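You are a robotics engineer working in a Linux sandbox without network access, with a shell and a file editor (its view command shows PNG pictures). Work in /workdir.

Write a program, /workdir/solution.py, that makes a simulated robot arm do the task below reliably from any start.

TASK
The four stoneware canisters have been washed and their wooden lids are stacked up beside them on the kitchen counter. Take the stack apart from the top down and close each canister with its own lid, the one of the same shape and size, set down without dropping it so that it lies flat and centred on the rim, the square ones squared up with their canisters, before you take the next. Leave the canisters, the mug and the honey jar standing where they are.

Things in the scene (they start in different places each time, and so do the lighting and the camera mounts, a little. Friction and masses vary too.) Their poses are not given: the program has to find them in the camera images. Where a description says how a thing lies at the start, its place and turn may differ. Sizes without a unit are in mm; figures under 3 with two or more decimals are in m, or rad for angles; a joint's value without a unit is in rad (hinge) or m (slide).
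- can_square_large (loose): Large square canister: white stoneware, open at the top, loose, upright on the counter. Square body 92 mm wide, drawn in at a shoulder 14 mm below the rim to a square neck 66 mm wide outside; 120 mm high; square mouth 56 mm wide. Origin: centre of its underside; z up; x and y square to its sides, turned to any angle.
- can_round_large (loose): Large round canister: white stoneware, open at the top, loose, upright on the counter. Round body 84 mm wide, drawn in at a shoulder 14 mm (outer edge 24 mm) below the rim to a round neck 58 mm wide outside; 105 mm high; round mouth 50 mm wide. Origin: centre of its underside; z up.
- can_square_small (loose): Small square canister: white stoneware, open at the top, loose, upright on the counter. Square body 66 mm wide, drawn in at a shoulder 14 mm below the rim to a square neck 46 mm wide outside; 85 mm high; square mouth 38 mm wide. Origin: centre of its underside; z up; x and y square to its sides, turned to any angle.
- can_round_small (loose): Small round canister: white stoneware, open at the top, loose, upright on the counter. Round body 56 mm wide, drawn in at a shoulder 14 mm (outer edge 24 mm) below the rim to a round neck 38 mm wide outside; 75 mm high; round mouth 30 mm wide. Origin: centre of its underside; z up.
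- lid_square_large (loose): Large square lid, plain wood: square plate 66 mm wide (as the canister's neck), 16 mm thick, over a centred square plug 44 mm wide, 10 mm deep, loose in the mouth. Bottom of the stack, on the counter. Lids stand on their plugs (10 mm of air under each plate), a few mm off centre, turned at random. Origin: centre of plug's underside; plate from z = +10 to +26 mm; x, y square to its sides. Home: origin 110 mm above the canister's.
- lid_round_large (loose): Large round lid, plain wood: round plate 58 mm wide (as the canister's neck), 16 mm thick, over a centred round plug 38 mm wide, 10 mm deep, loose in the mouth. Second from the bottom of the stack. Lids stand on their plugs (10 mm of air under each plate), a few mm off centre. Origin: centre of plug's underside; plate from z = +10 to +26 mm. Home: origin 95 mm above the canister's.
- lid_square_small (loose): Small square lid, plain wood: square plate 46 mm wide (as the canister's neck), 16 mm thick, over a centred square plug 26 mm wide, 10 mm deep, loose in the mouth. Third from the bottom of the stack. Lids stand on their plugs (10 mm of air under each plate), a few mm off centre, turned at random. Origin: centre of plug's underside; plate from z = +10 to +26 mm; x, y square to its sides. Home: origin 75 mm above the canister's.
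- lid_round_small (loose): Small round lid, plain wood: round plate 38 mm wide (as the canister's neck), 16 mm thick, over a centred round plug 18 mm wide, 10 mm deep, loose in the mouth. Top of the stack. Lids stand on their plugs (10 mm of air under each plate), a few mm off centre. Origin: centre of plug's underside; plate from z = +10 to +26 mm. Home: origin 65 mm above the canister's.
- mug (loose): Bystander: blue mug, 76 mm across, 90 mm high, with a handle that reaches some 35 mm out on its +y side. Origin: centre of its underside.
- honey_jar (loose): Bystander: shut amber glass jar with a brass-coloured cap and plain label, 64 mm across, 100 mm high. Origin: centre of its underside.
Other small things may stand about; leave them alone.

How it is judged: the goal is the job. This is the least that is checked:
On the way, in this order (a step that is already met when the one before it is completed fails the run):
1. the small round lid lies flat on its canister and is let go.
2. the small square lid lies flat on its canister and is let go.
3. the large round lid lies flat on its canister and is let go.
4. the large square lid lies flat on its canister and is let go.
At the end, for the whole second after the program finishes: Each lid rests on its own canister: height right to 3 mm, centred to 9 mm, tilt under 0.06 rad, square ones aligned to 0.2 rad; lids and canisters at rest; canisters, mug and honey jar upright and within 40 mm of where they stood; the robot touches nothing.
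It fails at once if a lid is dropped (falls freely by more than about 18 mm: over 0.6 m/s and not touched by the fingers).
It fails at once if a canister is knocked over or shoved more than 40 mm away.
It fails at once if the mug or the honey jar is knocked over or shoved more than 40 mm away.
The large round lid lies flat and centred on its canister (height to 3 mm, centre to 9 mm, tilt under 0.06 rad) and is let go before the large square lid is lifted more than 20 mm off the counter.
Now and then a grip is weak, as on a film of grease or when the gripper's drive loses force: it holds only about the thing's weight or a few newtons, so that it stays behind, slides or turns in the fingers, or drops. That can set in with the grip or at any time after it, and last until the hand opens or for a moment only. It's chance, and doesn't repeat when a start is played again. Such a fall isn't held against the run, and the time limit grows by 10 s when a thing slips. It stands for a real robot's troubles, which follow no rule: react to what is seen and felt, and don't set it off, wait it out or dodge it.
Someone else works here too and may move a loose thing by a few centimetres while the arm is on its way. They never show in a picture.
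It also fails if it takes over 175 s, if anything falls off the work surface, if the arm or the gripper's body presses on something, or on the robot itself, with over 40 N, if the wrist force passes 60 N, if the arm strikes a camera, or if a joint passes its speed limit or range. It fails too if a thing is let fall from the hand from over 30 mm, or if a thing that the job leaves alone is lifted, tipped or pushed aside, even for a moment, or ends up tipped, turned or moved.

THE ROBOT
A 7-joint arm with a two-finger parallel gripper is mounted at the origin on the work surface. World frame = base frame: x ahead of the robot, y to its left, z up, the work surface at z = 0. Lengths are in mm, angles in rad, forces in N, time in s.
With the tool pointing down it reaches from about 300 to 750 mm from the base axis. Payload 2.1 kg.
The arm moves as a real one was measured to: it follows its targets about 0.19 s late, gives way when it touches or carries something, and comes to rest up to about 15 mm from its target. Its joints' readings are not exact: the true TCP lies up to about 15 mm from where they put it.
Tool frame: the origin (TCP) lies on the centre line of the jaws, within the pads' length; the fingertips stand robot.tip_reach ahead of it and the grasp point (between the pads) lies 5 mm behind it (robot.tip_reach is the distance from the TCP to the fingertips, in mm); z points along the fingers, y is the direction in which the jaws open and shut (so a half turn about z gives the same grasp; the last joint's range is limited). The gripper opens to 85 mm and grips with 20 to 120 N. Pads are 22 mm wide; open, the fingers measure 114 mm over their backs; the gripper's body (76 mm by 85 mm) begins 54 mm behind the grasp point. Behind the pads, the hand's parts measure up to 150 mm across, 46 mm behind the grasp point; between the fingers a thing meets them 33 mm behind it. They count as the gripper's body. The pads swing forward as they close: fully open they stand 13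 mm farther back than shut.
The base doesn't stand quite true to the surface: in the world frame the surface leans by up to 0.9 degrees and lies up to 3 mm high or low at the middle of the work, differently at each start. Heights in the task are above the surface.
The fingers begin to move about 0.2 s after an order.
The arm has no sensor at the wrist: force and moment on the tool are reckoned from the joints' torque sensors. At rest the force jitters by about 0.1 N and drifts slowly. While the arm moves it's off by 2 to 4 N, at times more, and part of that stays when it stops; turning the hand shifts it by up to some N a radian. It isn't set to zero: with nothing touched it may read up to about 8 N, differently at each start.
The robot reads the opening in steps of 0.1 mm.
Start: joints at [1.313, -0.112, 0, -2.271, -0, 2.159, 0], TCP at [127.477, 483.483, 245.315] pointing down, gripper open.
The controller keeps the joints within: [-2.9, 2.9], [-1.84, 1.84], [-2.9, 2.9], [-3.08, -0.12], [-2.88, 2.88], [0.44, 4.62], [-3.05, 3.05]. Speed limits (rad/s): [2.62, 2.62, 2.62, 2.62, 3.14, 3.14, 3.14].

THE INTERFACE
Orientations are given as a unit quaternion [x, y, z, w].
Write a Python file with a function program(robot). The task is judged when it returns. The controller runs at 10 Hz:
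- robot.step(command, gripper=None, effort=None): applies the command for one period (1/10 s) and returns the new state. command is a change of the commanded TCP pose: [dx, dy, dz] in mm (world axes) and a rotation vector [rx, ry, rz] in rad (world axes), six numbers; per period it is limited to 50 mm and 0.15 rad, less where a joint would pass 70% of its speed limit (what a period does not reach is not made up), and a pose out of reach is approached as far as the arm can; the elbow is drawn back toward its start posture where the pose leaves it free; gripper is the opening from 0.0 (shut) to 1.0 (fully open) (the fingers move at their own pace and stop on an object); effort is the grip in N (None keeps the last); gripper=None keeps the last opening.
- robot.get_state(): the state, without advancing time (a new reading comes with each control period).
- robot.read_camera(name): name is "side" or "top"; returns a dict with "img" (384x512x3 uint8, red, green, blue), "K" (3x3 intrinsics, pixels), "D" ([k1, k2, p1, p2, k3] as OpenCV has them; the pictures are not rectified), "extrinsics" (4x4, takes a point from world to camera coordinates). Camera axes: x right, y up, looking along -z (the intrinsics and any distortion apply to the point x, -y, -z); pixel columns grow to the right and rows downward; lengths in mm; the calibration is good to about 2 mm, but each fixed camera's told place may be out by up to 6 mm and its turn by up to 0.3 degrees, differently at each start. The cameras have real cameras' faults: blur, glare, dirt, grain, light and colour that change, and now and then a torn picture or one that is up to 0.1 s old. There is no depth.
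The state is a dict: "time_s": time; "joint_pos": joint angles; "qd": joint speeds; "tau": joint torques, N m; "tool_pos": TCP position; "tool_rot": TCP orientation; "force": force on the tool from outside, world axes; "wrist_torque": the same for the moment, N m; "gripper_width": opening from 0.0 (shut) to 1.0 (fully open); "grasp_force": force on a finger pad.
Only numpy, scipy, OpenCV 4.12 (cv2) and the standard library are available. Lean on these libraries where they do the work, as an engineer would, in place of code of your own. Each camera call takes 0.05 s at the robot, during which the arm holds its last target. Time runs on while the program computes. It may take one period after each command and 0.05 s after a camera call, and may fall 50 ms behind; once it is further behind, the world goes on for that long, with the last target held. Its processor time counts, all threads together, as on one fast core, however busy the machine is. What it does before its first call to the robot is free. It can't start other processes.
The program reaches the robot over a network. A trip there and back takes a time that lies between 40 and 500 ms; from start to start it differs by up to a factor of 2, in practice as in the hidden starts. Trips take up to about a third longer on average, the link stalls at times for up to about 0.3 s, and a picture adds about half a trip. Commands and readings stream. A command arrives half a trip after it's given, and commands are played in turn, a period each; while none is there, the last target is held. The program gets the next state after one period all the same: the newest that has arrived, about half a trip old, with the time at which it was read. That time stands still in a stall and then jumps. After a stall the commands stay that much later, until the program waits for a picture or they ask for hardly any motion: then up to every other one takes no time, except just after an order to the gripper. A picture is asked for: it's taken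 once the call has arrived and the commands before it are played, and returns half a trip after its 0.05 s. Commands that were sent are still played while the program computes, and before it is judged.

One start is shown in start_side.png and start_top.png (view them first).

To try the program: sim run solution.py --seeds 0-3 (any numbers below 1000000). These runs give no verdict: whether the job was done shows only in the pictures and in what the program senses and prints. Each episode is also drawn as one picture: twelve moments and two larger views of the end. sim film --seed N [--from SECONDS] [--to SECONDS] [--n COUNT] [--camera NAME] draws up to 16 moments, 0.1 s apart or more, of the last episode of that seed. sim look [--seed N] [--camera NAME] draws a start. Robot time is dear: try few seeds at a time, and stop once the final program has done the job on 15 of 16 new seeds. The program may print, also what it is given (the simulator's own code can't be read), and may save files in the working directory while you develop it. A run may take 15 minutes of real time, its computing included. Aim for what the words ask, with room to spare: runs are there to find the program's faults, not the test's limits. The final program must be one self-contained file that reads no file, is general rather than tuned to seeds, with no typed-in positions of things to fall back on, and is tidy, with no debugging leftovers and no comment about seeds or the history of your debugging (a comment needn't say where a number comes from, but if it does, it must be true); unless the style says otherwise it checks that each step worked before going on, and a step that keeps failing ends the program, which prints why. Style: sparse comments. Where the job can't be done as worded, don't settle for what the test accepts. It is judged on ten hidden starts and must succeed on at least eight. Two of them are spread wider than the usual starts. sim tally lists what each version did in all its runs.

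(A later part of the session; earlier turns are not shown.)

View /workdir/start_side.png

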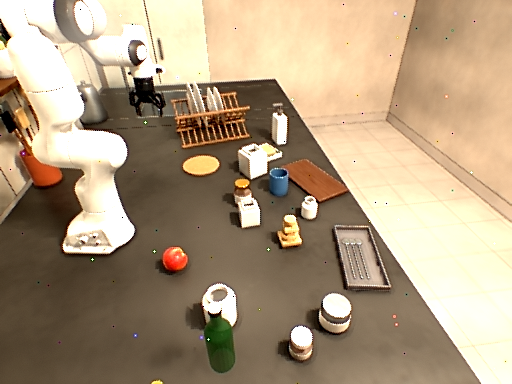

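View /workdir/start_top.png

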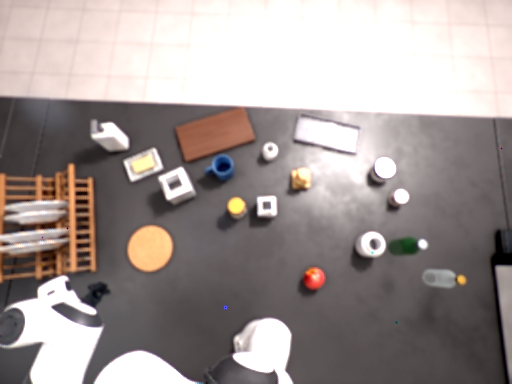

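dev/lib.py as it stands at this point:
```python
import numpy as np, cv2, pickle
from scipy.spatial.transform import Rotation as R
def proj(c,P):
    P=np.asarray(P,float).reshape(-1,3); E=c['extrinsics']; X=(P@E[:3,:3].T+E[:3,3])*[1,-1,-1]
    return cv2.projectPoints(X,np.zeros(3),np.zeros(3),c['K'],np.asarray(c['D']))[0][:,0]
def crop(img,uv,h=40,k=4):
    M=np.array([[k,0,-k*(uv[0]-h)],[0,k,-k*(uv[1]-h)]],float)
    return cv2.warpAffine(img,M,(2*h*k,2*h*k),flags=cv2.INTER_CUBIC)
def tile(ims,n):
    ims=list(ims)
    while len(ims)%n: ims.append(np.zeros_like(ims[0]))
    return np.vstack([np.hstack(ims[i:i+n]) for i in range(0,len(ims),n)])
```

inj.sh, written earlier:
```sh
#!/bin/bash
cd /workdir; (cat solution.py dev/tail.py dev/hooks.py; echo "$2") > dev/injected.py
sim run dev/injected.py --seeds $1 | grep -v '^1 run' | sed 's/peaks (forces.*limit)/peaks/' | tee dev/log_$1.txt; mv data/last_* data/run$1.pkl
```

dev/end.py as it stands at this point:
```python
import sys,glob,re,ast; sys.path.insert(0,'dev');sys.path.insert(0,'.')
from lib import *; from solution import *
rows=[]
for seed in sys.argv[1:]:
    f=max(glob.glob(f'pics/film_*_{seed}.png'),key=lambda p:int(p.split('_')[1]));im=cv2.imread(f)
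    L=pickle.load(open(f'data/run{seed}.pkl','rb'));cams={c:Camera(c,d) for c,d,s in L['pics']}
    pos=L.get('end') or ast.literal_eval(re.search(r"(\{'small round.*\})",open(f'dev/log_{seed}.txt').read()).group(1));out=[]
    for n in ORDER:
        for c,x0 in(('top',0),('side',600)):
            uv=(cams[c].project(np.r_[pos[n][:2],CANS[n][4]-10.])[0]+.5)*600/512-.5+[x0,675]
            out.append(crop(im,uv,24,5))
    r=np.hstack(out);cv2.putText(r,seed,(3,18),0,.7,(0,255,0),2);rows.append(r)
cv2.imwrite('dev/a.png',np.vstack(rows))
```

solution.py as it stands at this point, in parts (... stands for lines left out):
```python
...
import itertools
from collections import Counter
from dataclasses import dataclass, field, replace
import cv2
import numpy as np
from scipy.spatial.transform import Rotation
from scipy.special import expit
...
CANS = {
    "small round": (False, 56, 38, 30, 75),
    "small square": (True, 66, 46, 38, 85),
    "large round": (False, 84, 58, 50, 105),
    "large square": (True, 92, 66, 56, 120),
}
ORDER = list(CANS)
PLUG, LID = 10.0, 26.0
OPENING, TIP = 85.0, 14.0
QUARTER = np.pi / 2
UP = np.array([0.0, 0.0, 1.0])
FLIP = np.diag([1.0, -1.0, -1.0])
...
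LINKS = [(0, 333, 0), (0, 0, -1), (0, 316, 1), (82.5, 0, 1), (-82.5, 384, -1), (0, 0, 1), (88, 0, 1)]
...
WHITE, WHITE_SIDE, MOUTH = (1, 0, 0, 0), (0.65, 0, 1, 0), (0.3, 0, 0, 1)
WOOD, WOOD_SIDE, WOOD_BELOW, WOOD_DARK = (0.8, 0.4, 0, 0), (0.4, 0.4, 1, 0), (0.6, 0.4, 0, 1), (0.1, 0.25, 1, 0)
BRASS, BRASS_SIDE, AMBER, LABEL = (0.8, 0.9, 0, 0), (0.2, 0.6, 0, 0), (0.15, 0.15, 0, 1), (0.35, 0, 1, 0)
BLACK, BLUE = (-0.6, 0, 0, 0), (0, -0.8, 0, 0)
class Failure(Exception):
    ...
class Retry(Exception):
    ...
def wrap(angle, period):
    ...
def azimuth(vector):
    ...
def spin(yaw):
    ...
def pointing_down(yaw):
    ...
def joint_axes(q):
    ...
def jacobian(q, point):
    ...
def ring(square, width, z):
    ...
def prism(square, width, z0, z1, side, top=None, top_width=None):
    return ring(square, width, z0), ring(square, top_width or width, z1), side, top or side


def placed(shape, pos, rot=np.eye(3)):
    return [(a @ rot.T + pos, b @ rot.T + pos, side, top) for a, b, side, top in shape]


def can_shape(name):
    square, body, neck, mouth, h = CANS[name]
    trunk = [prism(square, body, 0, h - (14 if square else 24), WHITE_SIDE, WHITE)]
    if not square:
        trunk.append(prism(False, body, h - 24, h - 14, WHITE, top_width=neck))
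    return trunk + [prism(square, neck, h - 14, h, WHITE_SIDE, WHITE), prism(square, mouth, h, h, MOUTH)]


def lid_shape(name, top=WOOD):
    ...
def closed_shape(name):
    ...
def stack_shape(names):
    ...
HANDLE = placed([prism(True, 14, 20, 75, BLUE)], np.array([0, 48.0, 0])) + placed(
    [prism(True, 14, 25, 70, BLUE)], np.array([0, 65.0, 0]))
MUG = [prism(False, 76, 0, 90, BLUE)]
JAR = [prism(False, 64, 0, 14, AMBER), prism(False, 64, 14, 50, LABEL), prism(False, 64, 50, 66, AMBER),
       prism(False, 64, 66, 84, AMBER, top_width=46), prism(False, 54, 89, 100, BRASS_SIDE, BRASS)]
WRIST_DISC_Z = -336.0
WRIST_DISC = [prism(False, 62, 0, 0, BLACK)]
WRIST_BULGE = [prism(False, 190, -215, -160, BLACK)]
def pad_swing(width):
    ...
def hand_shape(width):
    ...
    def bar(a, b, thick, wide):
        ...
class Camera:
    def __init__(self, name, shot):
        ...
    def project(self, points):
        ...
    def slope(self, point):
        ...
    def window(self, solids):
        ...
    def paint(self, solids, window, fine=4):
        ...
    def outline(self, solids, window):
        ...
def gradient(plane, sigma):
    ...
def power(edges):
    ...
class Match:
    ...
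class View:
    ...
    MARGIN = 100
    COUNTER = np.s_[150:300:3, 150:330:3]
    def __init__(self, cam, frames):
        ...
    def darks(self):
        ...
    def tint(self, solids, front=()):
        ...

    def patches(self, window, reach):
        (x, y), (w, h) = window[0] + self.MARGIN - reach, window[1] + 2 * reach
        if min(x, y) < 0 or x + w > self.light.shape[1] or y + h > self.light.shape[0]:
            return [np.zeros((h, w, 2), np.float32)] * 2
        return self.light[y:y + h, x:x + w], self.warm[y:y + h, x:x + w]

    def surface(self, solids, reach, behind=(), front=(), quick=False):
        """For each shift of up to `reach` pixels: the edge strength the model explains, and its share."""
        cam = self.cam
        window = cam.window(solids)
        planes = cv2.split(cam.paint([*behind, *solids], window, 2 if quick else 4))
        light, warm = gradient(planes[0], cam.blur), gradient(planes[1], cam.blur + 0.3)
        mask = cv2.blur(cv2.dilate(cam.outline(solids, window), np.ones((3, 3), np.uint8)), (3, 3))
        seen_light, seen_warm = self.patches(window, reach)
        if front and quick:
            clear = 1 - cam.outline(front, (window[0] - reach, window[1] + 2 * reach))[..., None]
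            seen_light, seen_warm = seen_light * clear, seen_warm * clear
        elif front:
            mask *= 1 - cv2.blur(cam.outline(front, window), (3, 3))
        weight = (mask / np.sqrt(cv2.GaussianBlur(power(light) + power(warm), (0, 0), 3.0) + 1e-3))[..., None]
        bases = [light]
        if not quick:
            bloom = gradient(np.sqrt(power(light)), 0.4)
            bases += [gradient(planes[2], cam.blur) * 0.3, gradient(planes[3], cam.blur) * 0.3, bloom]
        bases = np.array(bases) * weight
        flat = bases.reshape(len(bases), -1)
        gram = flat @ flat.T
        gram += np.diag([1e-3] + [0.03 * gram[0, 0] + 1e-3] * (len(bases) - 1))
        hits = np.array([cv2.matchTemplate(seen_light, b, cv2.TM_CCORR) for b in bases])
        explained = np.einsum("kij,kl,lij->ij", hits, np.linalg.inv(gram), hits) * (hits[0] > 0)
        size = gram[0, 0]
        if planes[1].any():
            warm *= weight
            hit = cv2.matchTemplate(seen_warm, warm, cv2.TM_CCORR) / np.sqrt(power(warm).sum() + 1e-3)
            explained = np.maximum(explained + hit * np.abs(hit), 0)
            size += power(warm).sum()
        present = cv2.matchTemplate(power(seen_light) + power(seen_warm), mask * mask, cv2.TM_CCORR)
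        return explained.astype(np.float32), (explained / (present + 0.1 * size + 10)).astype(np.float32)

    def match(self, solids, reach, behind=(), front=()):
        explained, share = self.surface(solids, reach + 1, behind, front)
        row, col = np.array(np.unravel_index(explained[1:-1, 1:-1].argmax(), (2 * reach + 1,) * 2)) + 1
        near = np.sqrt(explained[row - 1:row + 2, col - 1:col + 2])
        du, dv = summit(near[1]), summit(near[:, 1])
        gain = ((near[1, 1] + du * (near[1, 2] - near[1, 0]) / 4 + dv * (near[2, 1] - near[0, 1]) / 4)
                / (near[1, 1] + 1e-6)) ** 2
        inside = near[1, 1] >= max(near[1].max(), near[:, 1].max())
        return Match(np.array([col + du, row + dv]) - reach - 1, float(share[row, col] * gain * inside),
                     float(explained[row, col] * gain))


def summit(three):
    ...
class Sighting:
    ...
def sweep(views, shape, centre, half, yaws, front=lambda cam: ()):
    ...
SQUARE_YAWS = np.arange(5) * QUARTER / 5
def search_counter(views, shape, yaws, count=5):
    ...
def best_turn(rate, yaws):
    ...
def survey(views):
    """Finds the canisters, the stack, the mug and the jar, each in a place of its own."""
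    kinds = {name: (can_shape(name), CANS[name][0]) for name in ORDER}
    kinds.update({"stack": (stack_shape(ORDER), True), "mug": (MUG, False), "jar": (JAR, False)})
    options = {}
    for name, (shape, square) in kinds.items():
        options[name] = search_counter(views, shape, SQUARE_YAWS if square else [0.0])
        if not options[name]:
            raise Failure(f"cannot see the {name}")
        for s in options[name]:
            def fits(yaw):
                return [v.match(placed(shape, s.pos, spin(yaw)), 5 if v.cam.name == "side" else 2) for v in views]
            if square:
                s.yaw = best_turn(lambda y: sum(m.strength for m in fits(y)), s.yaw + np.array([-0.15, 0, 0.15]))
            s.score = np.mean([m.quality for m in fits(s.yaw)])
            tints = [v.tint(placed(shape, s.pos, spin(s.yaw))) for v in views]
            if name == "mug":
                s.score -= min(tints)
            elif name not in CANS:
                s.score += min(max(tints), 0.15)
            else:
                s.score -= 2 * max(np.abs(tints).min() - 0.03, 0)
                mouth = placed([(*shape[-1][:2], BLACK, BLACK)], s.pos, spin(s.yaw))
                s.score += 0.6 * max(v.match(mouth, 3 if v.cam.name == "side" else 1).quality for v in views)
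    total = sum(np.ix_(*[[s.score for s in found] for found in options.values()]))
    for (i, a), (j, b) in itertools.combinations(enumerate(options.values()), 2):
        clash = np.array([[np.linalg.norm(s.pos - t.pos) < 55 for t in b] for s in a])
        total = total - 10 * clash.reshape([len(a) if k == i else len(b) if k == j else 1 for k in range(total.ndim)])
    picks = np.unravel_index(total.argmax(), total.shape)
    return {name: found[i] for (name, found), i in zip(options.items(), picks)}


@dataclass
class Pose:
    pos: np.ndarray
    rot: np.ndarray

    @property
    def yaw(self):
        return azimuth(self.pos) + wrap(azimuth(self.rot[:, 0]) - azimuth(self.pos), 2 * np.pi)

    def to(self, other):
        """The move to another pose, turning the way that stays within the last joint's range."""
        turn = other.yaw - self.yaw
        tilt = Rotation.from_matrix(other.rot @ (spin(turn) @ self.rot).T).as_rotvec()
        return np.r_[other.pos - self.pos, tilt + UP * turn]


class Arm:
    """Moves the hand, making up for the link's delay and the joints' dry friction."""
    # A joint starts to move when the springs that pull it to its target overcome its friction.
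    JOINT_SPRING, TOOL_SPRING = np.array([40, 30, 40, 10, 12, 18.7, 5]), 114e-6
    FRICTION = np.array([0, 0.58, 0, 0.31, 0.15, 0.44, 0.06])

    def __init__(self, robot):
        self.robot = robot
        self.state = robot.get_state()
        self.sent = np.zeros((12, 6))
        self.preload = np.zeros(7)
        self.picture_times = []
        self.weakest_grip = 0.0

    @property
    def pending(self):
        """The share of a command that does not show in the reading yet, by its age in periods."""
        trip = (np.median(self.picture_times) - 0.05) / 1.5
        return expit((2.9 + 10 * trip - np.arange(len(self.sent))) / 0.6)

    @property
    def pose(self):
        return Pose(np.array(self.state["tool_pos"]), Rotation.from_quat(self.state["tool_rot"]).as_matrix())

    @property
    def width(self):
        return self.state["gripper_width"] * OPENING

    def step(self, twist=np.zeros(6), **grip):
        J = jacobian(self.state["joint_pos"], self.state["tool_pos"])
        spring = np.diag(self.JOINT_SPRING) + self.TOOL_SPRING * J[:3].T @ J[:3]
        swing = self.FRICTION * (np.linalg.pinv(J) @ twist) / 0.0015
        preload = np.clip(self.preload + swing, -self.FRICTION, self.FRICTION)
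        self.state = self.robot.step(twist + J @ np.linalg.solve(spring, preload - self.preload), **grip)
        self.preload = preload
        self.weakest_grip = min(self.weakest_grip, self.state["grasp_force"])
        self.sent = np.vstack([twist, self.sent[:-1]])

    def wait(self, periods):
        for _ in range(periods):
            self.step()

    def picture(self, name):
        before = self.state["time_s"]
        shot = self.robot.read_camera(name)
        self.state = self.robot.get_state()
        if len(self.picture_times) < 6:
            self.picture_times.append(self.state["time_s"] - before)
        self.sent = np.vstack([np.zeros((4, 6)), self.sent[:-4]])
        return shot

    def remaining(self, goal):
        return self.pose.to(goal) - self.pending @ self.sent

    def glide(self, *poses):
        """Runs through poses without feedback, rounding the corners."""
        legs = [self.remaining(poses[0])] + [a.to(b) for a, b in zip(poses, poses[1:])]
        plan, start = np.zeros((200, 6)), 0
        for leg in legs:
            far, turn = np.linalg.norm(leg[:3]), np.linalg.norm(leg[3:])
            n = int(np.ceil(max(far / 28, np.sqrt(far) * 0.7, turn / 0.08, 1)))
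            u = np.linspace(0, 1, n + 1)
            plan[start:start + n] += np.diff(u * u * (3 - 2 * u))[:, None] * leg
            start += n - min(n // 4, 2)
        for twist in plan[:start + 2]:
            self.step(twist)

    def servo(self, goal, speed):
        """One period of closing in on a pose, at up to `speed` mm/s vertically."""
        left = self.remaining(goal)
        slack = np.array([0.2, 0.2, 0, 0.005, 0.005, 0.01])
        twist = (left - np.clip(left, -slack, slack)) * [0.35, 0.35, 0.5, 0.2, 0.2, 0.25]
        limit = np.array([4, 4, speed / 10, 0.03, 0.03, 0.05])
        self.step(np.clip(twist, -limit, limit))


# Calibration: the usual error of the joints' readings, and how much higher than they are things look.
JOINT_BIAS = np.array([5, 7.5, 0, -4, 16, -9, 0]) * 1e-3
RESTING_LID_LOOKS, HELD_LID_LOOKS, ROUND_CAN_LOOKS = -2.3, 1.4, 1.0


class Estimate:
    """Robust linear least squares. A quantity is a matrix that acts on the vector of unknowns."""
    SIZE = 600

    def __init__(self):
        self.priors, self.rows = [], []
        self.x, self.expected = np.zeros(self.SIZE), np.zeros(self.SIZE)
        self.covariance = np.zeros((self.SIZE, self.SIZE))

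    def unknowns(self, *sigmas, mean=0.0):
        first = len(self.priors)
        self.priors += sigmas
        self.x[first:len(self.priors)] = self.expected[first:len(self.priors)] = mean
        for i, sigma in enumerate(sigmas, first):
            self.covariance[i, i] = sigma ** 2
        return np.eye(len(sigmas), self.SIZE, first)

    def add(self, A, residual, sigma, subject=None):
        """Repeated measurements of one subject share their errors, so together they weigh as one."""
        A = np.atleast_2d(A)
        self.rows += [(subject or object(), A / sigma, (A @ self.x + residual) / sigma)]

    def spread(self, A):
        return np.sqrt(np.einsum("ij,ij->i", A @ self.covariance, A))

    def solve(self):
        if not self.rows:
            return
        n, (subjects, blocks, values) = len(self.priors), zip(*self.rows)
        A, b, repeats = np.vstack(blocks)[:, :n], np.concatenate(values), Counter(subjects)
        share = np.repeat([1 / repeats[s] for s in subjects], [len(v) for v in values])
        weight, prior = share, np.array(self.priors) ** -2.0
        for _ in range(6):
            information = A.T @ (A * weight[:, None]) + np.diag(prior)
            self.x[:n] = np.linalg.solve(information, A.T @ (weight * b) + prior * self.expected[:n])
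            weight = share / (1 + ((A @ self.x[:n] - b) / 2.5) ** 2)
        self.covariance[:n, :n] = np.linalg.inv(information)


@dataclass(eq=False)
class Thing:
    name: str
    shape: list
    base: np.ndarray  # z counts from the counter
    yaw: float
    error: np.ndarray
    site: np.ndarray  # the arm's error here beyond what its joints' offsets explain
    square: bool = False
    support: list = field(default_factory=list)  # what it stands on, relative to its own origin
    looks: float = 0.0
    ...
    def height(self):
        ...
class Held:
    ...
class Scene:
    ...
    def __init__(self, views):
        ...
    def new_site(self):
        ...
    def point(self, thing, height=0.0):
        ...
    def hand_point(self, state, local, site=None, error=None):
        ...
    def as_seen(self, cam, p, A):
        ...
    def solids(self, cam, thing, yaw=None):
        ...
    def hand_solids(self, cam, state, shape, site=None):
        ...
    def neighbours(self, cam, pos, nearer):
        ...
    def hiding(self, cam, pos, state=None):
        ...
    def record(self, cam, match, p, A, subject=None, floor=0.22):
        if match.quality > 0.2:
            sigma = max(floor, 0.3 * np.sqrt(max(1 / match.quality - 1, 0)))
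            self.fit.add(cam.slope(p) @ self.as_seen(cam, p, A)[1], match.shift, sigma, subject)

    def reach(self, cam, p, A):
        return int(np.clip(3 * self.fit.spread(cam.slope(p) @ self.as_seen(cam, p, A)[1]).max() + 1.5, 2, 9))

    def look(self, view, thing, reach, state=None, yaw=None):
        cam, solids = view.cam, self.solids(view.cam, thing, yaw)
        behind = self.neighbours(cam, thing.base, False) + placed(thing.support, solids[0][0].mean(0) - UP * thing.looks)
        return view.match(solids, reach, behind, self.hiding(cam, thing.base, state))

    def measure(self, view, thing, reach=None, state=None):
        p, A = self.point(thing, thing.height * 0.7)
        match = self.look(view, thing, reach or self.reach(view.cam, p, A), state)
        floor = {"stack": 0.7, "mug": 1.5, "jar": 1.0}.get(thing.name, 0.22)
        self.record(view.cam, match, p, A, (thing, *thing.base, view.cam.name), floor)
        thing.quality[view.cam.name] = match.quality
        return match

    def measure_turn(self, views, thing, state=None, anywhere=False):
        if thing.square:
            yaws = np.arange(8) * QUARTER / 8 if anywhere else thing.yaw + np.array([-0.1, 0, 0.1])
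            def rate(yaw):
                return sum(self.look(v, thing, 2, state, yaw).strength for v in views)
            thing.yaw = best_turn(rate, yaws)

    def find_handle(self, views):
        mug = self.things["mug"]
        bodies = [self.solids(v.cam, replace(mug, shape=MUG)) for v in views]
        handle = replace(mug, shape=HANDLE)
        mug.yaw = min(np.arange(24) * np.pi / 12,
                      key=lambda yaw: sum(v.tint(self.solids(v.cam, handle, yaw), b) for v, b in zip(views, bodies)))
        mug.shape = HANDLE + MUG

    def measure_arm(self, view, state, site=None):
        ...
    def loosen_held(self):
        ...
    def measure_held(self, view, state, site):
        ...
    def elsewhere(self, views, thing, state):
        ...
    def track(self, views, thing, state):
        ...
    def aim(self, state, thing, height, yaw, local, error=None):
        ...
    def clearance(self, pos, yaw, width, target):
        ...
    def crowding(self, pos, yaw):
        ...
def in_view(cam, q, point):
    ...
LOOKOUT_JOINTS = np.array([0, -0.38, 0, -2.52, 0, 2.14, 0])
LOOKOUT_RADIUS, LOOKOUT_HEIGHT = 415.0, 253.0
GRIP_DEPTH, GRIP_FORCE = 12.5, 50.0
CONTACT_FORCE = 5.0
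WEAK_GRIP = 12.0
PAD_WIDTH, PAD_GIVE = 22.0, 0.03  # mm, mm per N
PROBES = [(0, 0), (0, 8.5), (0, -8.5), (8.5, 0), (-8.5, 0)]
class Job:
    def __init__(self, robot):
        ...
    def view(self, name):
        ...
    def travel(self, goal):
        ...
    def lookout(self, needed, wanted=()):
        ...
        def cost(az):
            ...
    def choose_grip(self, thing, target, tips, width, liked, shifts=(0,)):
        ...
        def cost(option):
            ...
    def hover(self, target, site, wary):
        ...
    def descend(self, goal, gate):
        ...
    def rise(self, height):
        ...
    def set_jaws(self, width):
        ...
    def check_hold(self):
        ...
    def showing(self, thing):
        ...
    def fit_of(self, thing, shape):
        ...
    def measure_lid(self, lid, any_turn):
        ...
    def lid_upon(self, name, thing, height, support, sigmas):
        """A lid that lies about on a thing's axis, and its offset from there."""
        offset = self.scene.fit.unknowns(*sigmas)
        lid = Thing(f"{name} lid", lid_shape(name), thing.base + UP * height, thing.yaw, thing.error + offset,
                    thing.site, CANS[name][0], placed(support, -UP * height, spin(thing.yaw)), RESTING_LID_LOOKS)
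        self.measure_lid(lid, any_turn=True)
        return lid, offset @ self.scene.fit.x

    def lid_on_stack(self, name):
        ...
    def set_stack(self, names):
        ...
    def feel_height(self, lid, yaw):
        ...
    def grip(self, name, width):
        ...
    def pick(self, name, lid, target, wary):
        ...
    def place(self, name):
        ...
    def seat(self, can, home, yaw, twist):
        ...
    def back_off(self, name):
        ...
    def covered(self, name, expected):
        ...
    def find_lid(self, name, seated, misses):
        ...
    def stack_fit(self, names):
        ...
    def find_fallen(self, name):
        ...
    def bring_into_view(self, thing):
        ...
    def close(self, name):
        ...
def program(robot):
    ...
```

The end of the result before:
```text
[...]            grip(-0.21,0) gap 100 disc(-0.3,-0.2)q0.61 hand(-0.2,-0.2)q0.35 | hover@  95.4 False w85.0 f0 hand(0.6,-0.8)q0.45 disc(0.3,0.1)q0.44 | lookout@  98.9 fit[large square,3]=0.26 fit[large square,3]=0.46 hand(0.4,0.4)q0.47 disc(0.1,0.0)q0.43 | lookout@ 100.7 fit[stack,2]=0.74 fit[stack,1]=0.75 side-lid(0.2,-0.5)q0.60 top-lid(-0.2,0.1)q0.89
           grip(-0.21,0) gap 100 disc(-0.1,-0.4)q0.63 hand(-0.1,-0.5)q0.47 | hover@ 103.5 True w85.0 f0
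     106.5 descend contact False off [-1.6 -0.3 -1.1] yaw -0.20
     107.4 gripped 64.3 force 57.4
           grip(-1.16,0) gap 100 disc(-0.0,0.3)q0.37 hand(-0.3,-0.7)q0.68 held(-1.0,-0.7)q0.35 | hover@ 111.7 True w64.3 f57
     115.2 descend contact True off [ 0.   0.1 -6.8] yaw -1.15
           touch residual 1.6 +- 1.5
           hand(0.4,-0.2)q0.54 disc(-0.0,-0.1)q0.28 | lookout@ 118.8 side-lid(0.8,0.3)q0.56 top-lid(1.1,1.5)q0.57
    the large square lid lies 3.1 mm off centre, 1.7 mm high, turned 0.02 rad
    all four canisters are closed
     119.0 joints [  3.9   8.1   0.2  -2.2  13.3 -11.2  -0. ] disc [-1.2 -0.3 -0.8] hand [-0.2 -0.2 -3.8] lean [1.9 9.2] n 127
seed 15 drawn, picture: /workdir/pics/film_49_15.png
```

```bash
cd /workdir; python3 dev/end.py 15; sim film --seed 15 --from 87.5 --to 90.5 --n 8
```

View /workdir/dev/a.png

```text
picture: /workdir/pics/part_2_15.png
```

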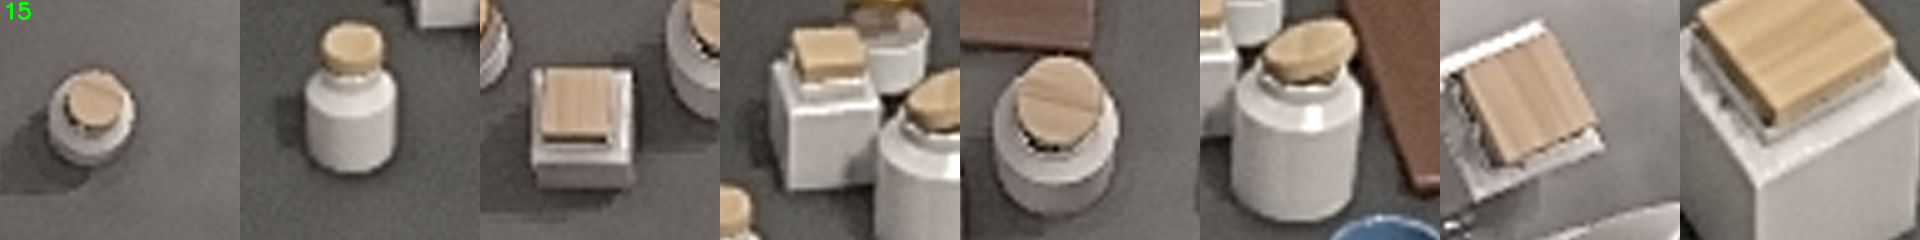

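```bash
cd /workdir; cp data/run15.pkl data/run15a.pkl; dev/inj.sh 20 "FAULTS={n:'askew' for n in ORDER};ASKEW=(-7,-7)" | grep -E 'seed|lies|contact'; dev/inj.sh 22 "FAULTS={n:'askew' for n in ORDER};ASKEW=(1,9)" | grep -E 'seed|lies|contact'; python3 dev/end.py 20 22
```

View /workdir/dev/a.png

```text
seed 20: ran (125.65 s, 4.4 s of it while the program computed)
      13.0 descend contact True off [-0.4  0.4 -7.6] yaw 0.01
      16.5 descend contact False off [ 0.  -0.5 -0.8] yaw 0.01
      24.5 descend contact True off [ -0.7  -0.4 -17.5] yaw 1.58
    the small round lid lies 0.3 mm off centre, 1.2 mm high, turned 0.00 rad
      35.3 descend contact False off [ 0.1 -0.1 -0.8] yaw 0.43
      43.9 descend contact True off [ -0.7  -0.7 -12.2] yaw 1.98
    the small square lid lies 0.2 mm off centre, 2.2 mm high, turned 0.17 rad
      54.9 descend contact False off [-0.1 -0.2 -1. ] yaw 0.58
    the small square lid lies 0.9 mm off centre, 3.0 mm high, turned 0.13 rad
      68.5 descend contact False off [ 0.  -0.2 -1. ] yaw 0.53
      81.3 descend contact True off [  0.3   0.1 -10.5] yaw -1.17
    the small square lid lies 3.2 mm off centre, 0.9 mm high, turned 0.02 rad
      92.7 descend contact False off [-0.3  0.  -1.2] yaw 0.00
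     100.4 descend contact True off [ -0.8   0.  -17.2] yaw 1.57
    the large round lid lies 1.1 mm off centre, -1.1 mm high, turned 0.00 rad
     112.6 descend contact False off [-0.1 -0.  -1. ] yaw -0.14
     120.1 descend contact True off [  0.6   0.8 -15.6] yaw -1.04
    the large square lid lies 1.7 mm off centre, 2.0 mm high, turned 0.06 rad
seed 20 drawn, picture: /workdir/pics/film_50_20.png
seed 22: ran (103.55 s, 4.02 s of it while the program computed)
      14.6 descend contact True off [ -0.6   0.2 -10. ] yaw 0.01
      18.7 descend contact False off [ 0.4 -1.4 -1.1] yaw 0.01
      29.1 descend contact True off [-1.  -0.1 -6.9] yaw -1.56
    the small round lid lies 0.4 mm off centre, 0.9 mm high, turned 0.00 rad
      42.3 descend contact False off [ 0.1 -0.3 -1.1] yaw -0.28
      51.8 descend contact True off [ -0.8   0.7 -11.4] yaw -1.34
    the small square lid lies 2.6 mm off centre, 4.2 mm high, turned 0.05 rad
      65.3 descend contact False off [-0.5  0.4 -1.2] yaw 0.01
      74.3 descend contact True off [ -1.1  -1.3 -18.4] yaw 1.58
    the large round lid lies 1.5 mm off centre, 3.7 mm high, turned 0.00 rad
      88.5 descend contact False off [-0.1  0.1 -1.2] yaw -0.29
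      96.9 descend contact True off [ -0.7   0.4 -10.2] yaw -1.01
    the large square lid lies 1.6 mm off centre, 3.2 mm high, turned 0.02 rad
seed 22 drawn, picture: /workdir/pics/film_51_22.png
```

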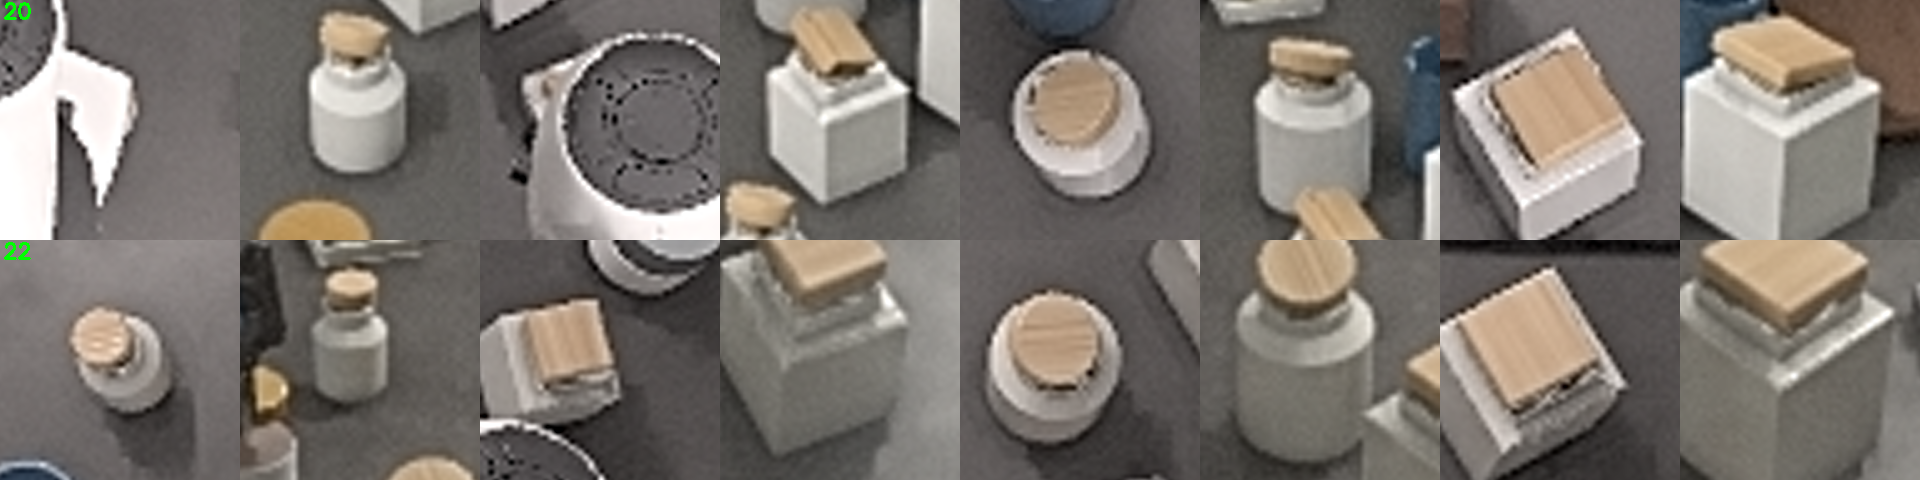

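```bash
cd /workdir; python3 - <<'E'
s=open('solution.py').read()
def rep(a,b):
    global s
    assert s.count(a)>=1,a
    s=s.replace(a,b)
def between(a,b,new):
    global s
    i=s.index(a);j=s.index(b,i) if b else len(s)
    s=s[:i]+new+s[j:]
rep("def surface(self, solids, reach, behind=(), front=(), quick=False):","def surface(self, solids, reach, behind=(), front=(), region=None, quick=False):")
rep("        window = cam.window(solids)\n        planes","        region = region or solids\n        window = cam.window(region)\n        planes")
rep("cv2.dilate(cam.outline(solids, window), np.ones","cv2.dilate(cam.outline(region, window), np.ones")
rep('''def match(self, solids, reach, behind=(), front=()):
        explained, share = self.surface(solids, reach + 1, behind, front)''','''def match(self, solids, reach, behind=(), front=(), region=None):
        explained, share = self.surface(solids, reach + 1, behind, front, region)''')
rep("    support: list = field(default_factory=list)  # what it stands on, relative to its own origin\n","    support: \"Thing\" = None\n")
between("    def look(self","    def measure(self",'''    def look(self, view, thing, reach, state=None, yaw=None, region=None):
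        """Matches a thing. Rival poses must be judged over the same `region`, a shape around it."""
        cam = view.cam
        behind = self.neighbours(cam, thing.base, False) + (self.solids(cam, thing.support) if thing.support else [])
        region = region and self.solids(cam, replace(thing, shape=region))
        return view.match(self.solids(cam, thing, yaw), reach, behind, self.hiding(cam, thing.base, state), region)

''')
between("    def measure_turn(","    def find_handle(",'''    def measure_turn(self, views, thing, state=None, anywhere=False):
        if thing.square:
            yaws = np.arange(8) * QUARTER / 8 if anywhere else thing.yaw + np.array([-0.1, 0, 0.1])
            region = envelope(thing.shape)
            thing.yaw = best_turn(lambda yaw: sum(self.look(v, thing, 2, state, yaw, region).strength for v in views), yaws)

''')
rep("def can_shape(name):",'''def envelope(shape, margin=0.0):
    """A round shape that holds an upright one however it is turned."""
    return [prism(False, 2 * (np.hypot(*a[0, :2]) + margin), a[0, 2], b[0, 2] + margin, WHITE) for a, b, _, _ in shape]


def can_shape(name):''')
rep("placed(support, -UP * height, spin(thing.yaw)), RESTING","replace(thing, shape=support) if support else None, RESTING")
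open('solution.py','w').write(s)
E
cat > dev/t11.py <<'E'
import sys,glob,re,ast; sys.path.insert(0,'dev');sys.path.insert(0,'.')
from lib import *; from solution import *
np.set_printoptions(precision=2,suppress=True,linewidth=200)
def setup(seed):
    L=pickle.load(open(f'data/run{seed}.pkl','rb'));P=L['pics'];cams={c:Camera(c,d) for c,d,s in P}
    groups=[];last=-9
    for c,d,s in P:
        if s['time_s']-last>1.2 or np.linalg.norm(s['tool_pos']-lp)>20: groups.append({'side':[],'top':[]})
        last=s['time_s'];lp=s['tool_pos'];groups[-1][c].append(d['img']);groups[-1]['s']=s
    V=lambda g:[View(cams[c],g[c]) for c in('side','top')]
    job=Job.__new__(Job);job.views=job.first_views=V(groups[0]);job.scene=Scene(job.views);job.stack=job.scene.things['stack']
    class A: pass
    job.arm=A
    return job,[(V(g),g['s']) for g in groups[1:] if g['s']['tool_pos'][2]>240 and g['side'] and g['top']]
def tilted(name,d,th):
    rot=R.from_rotvec(np.array([np.sin(d),-np.cos(d),0])*th).as_matrix()
    return placed(lid_shape(name),UP*22-rot@UP*22,rot)
if __name__=='__main__':
  for seed in ('15a','20','22','0','7','26','12','19','13','6','11','9'):
    job,looks=setup(seed);sc=job.scene;job.set_stack([])
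    for n in ORDER: sc.things[n].shape=closed_shape(n)
    o=''
    for i,n in enumerate(ORDER):
        can=sc.things[n]
        for views,st in looks[::-1][:4-i]:
            job.views,job.arm.state=views,st
            if len(job.showing(can))==2: break
        else: o+=' '*36+'|';continue
        for v in views: sc.measure(v,can,2,st)
        lid,off=job.lid_upon(n,can,CANS[n][4]-PLUG,can_shape(n),(5,5,4))
        reg=envelope(lid.shape,3)
        def rate(sh): return np.array([sc.look(v,replace(lid,shape=sh),2,st,region=reg).strength for v in views])
        flat=rate(lid.shape);th=10/(CANS[n][2]-13);T=np.array([rate(tilted(n,d-lid.yaw,th)) for d in np.arange(8)*np.pi/4]);k=T.sum(1).argmax()
        o+=' %.2f s%.2f d%d z%4.1f a%3.1f t%5.2f |'%(T[k].sum()/flat.sum(),T[:,0].max()/flat[0],k,off[2],np.hypot(*off[:2]),wrap(lid.yaw-can.yaw,QUARTER))
    print('%3s'%seed,o)
E
python3 dev/t11.py
```

```text
15a  0.99 s0.97 d2 z-0.6 a0.8 t 0.00 | 0.98 s0.92 d2 z 2.3 a1.2 t-0.00 | 1.06 s1.13 d0 z 1.0 a1.4 t 0.00 | 0.90 s0.89 d5 z-0.4 a2.0 t 0.02 |
 20  0.97 s1.01 d5 z 0.9 a0.1 t 0.00 | 1.02 s1.10 d2 z 1.2 a1.7 t 0.04 | 1.07 s1.23 d5 z-0.6 a1.5 t 0.00 | 1.05 s1.12 d5 z 1.5 a0.4 t-0.09 |
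 22  0.88 s0.87 d3 z 1.0 a0.4 t 0.00 | 0.92 s0.87 d4 z 4.2 a2.5 t 0.07 | 1.09 s1.32 d2 z 2.9 a0.8 t 0.00 | 0.92 s0.83 d4 z 2.8 a1.7 t-0.03 |
  0  0.94 s0.87 d0 z 0.7 a0.5 t 0.00 | 0.94 s0.87 d0 z-0.7 a1.4 t 0.02 | 1.03 s0.91 d0 z 2.4 a2.0 t 0.00 |                                    |
  7  1.02 s0.98 d0 z 1.7 a1.0 t 0.00 | 0.93 s0.90 d1 z-0.0 a0.6 t-0.08 | 0.95 s0.93 d0 z 1.3 a1.3 t 0.00 | 1.04 s0.99 d2 z-0.2 a1.8 t-0.01 |
 26  1.00 s1.00 d1 z-1.0 a0.4 t 0.00 | 0.97 s1.02 d2 z 2.2 a1.4 t 0.06 | 1.03 s1.00 d1 z-0.7 a1.5 t 0.00 | 0.98 s0.97 d1 z 1.7 a1.8 t-0.01 |
 12  0.95 s0.98 d0 z-2.1 a0.6 t 0.00 | 1.00 s0.97 d0 z-2.0 a2.0 t-0.11 | 1.01 s0.99 d2 z-0.2 a3.1 t 0.00 | 0.97 s0.91 d2 z-0.4 a3.1 t-0.01 |
 19  0.96 s0.96 d2 z-2.8 a0.5 t 0.00 | 0.97 s0.91 d1 z-1.6 a1.9 t-0.01 | 1.01 s1.02 d6 z-0.3 a1.2 t 0.00 | 1.03 s1.06 d2 z-0.9 a1.6 t-0.01 |
 13  0.98 s0.86 d6 z 2.4 a0.6 t 0.00 | 0.92 s0.85 d4 z 1.4 a0.9 t 0.15 | 0.94 s0.90 d7 z 3.0 a0.4 t 0.00 | 0.95 s0.89 d5 z 0.3 a1.8 t-0.02 |
  6  0.99 s1.08 d7 z 2.4 a0.7 t 0.00 | 0.96 s0.87 d0 z 0.1 a1.0 t 0.02 | 0.94 s0.91 d7 z 0.6 a2.2 t 0.00 | 0.97 s0.95 d2 z-0.6 a1.4 t-0.04 |
 11  1.01 s1.01 d4 z-0.1 a0.4 t 0.00 | 1.02 s1.00 d0 z 0.2 a1.1 t-0.06 | 1.01 s0.99 d1 z-1.9 a4.7 t 0.00 | 0.94 s0.88 d7 z-3.1 a4.7 t 0.00 |
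  9  0.96 s0.92 d2 z-0.6 a3.1 t 0.00 | 0.88 s0.83 d2 z 1.2 a2.5 t-0.03 | 0.92 s0.89 d4 z 4.1 a2.8 t 0.00 | 0.96 s0.94 d6 z 4.4 a5.4 t-0.01 |
```

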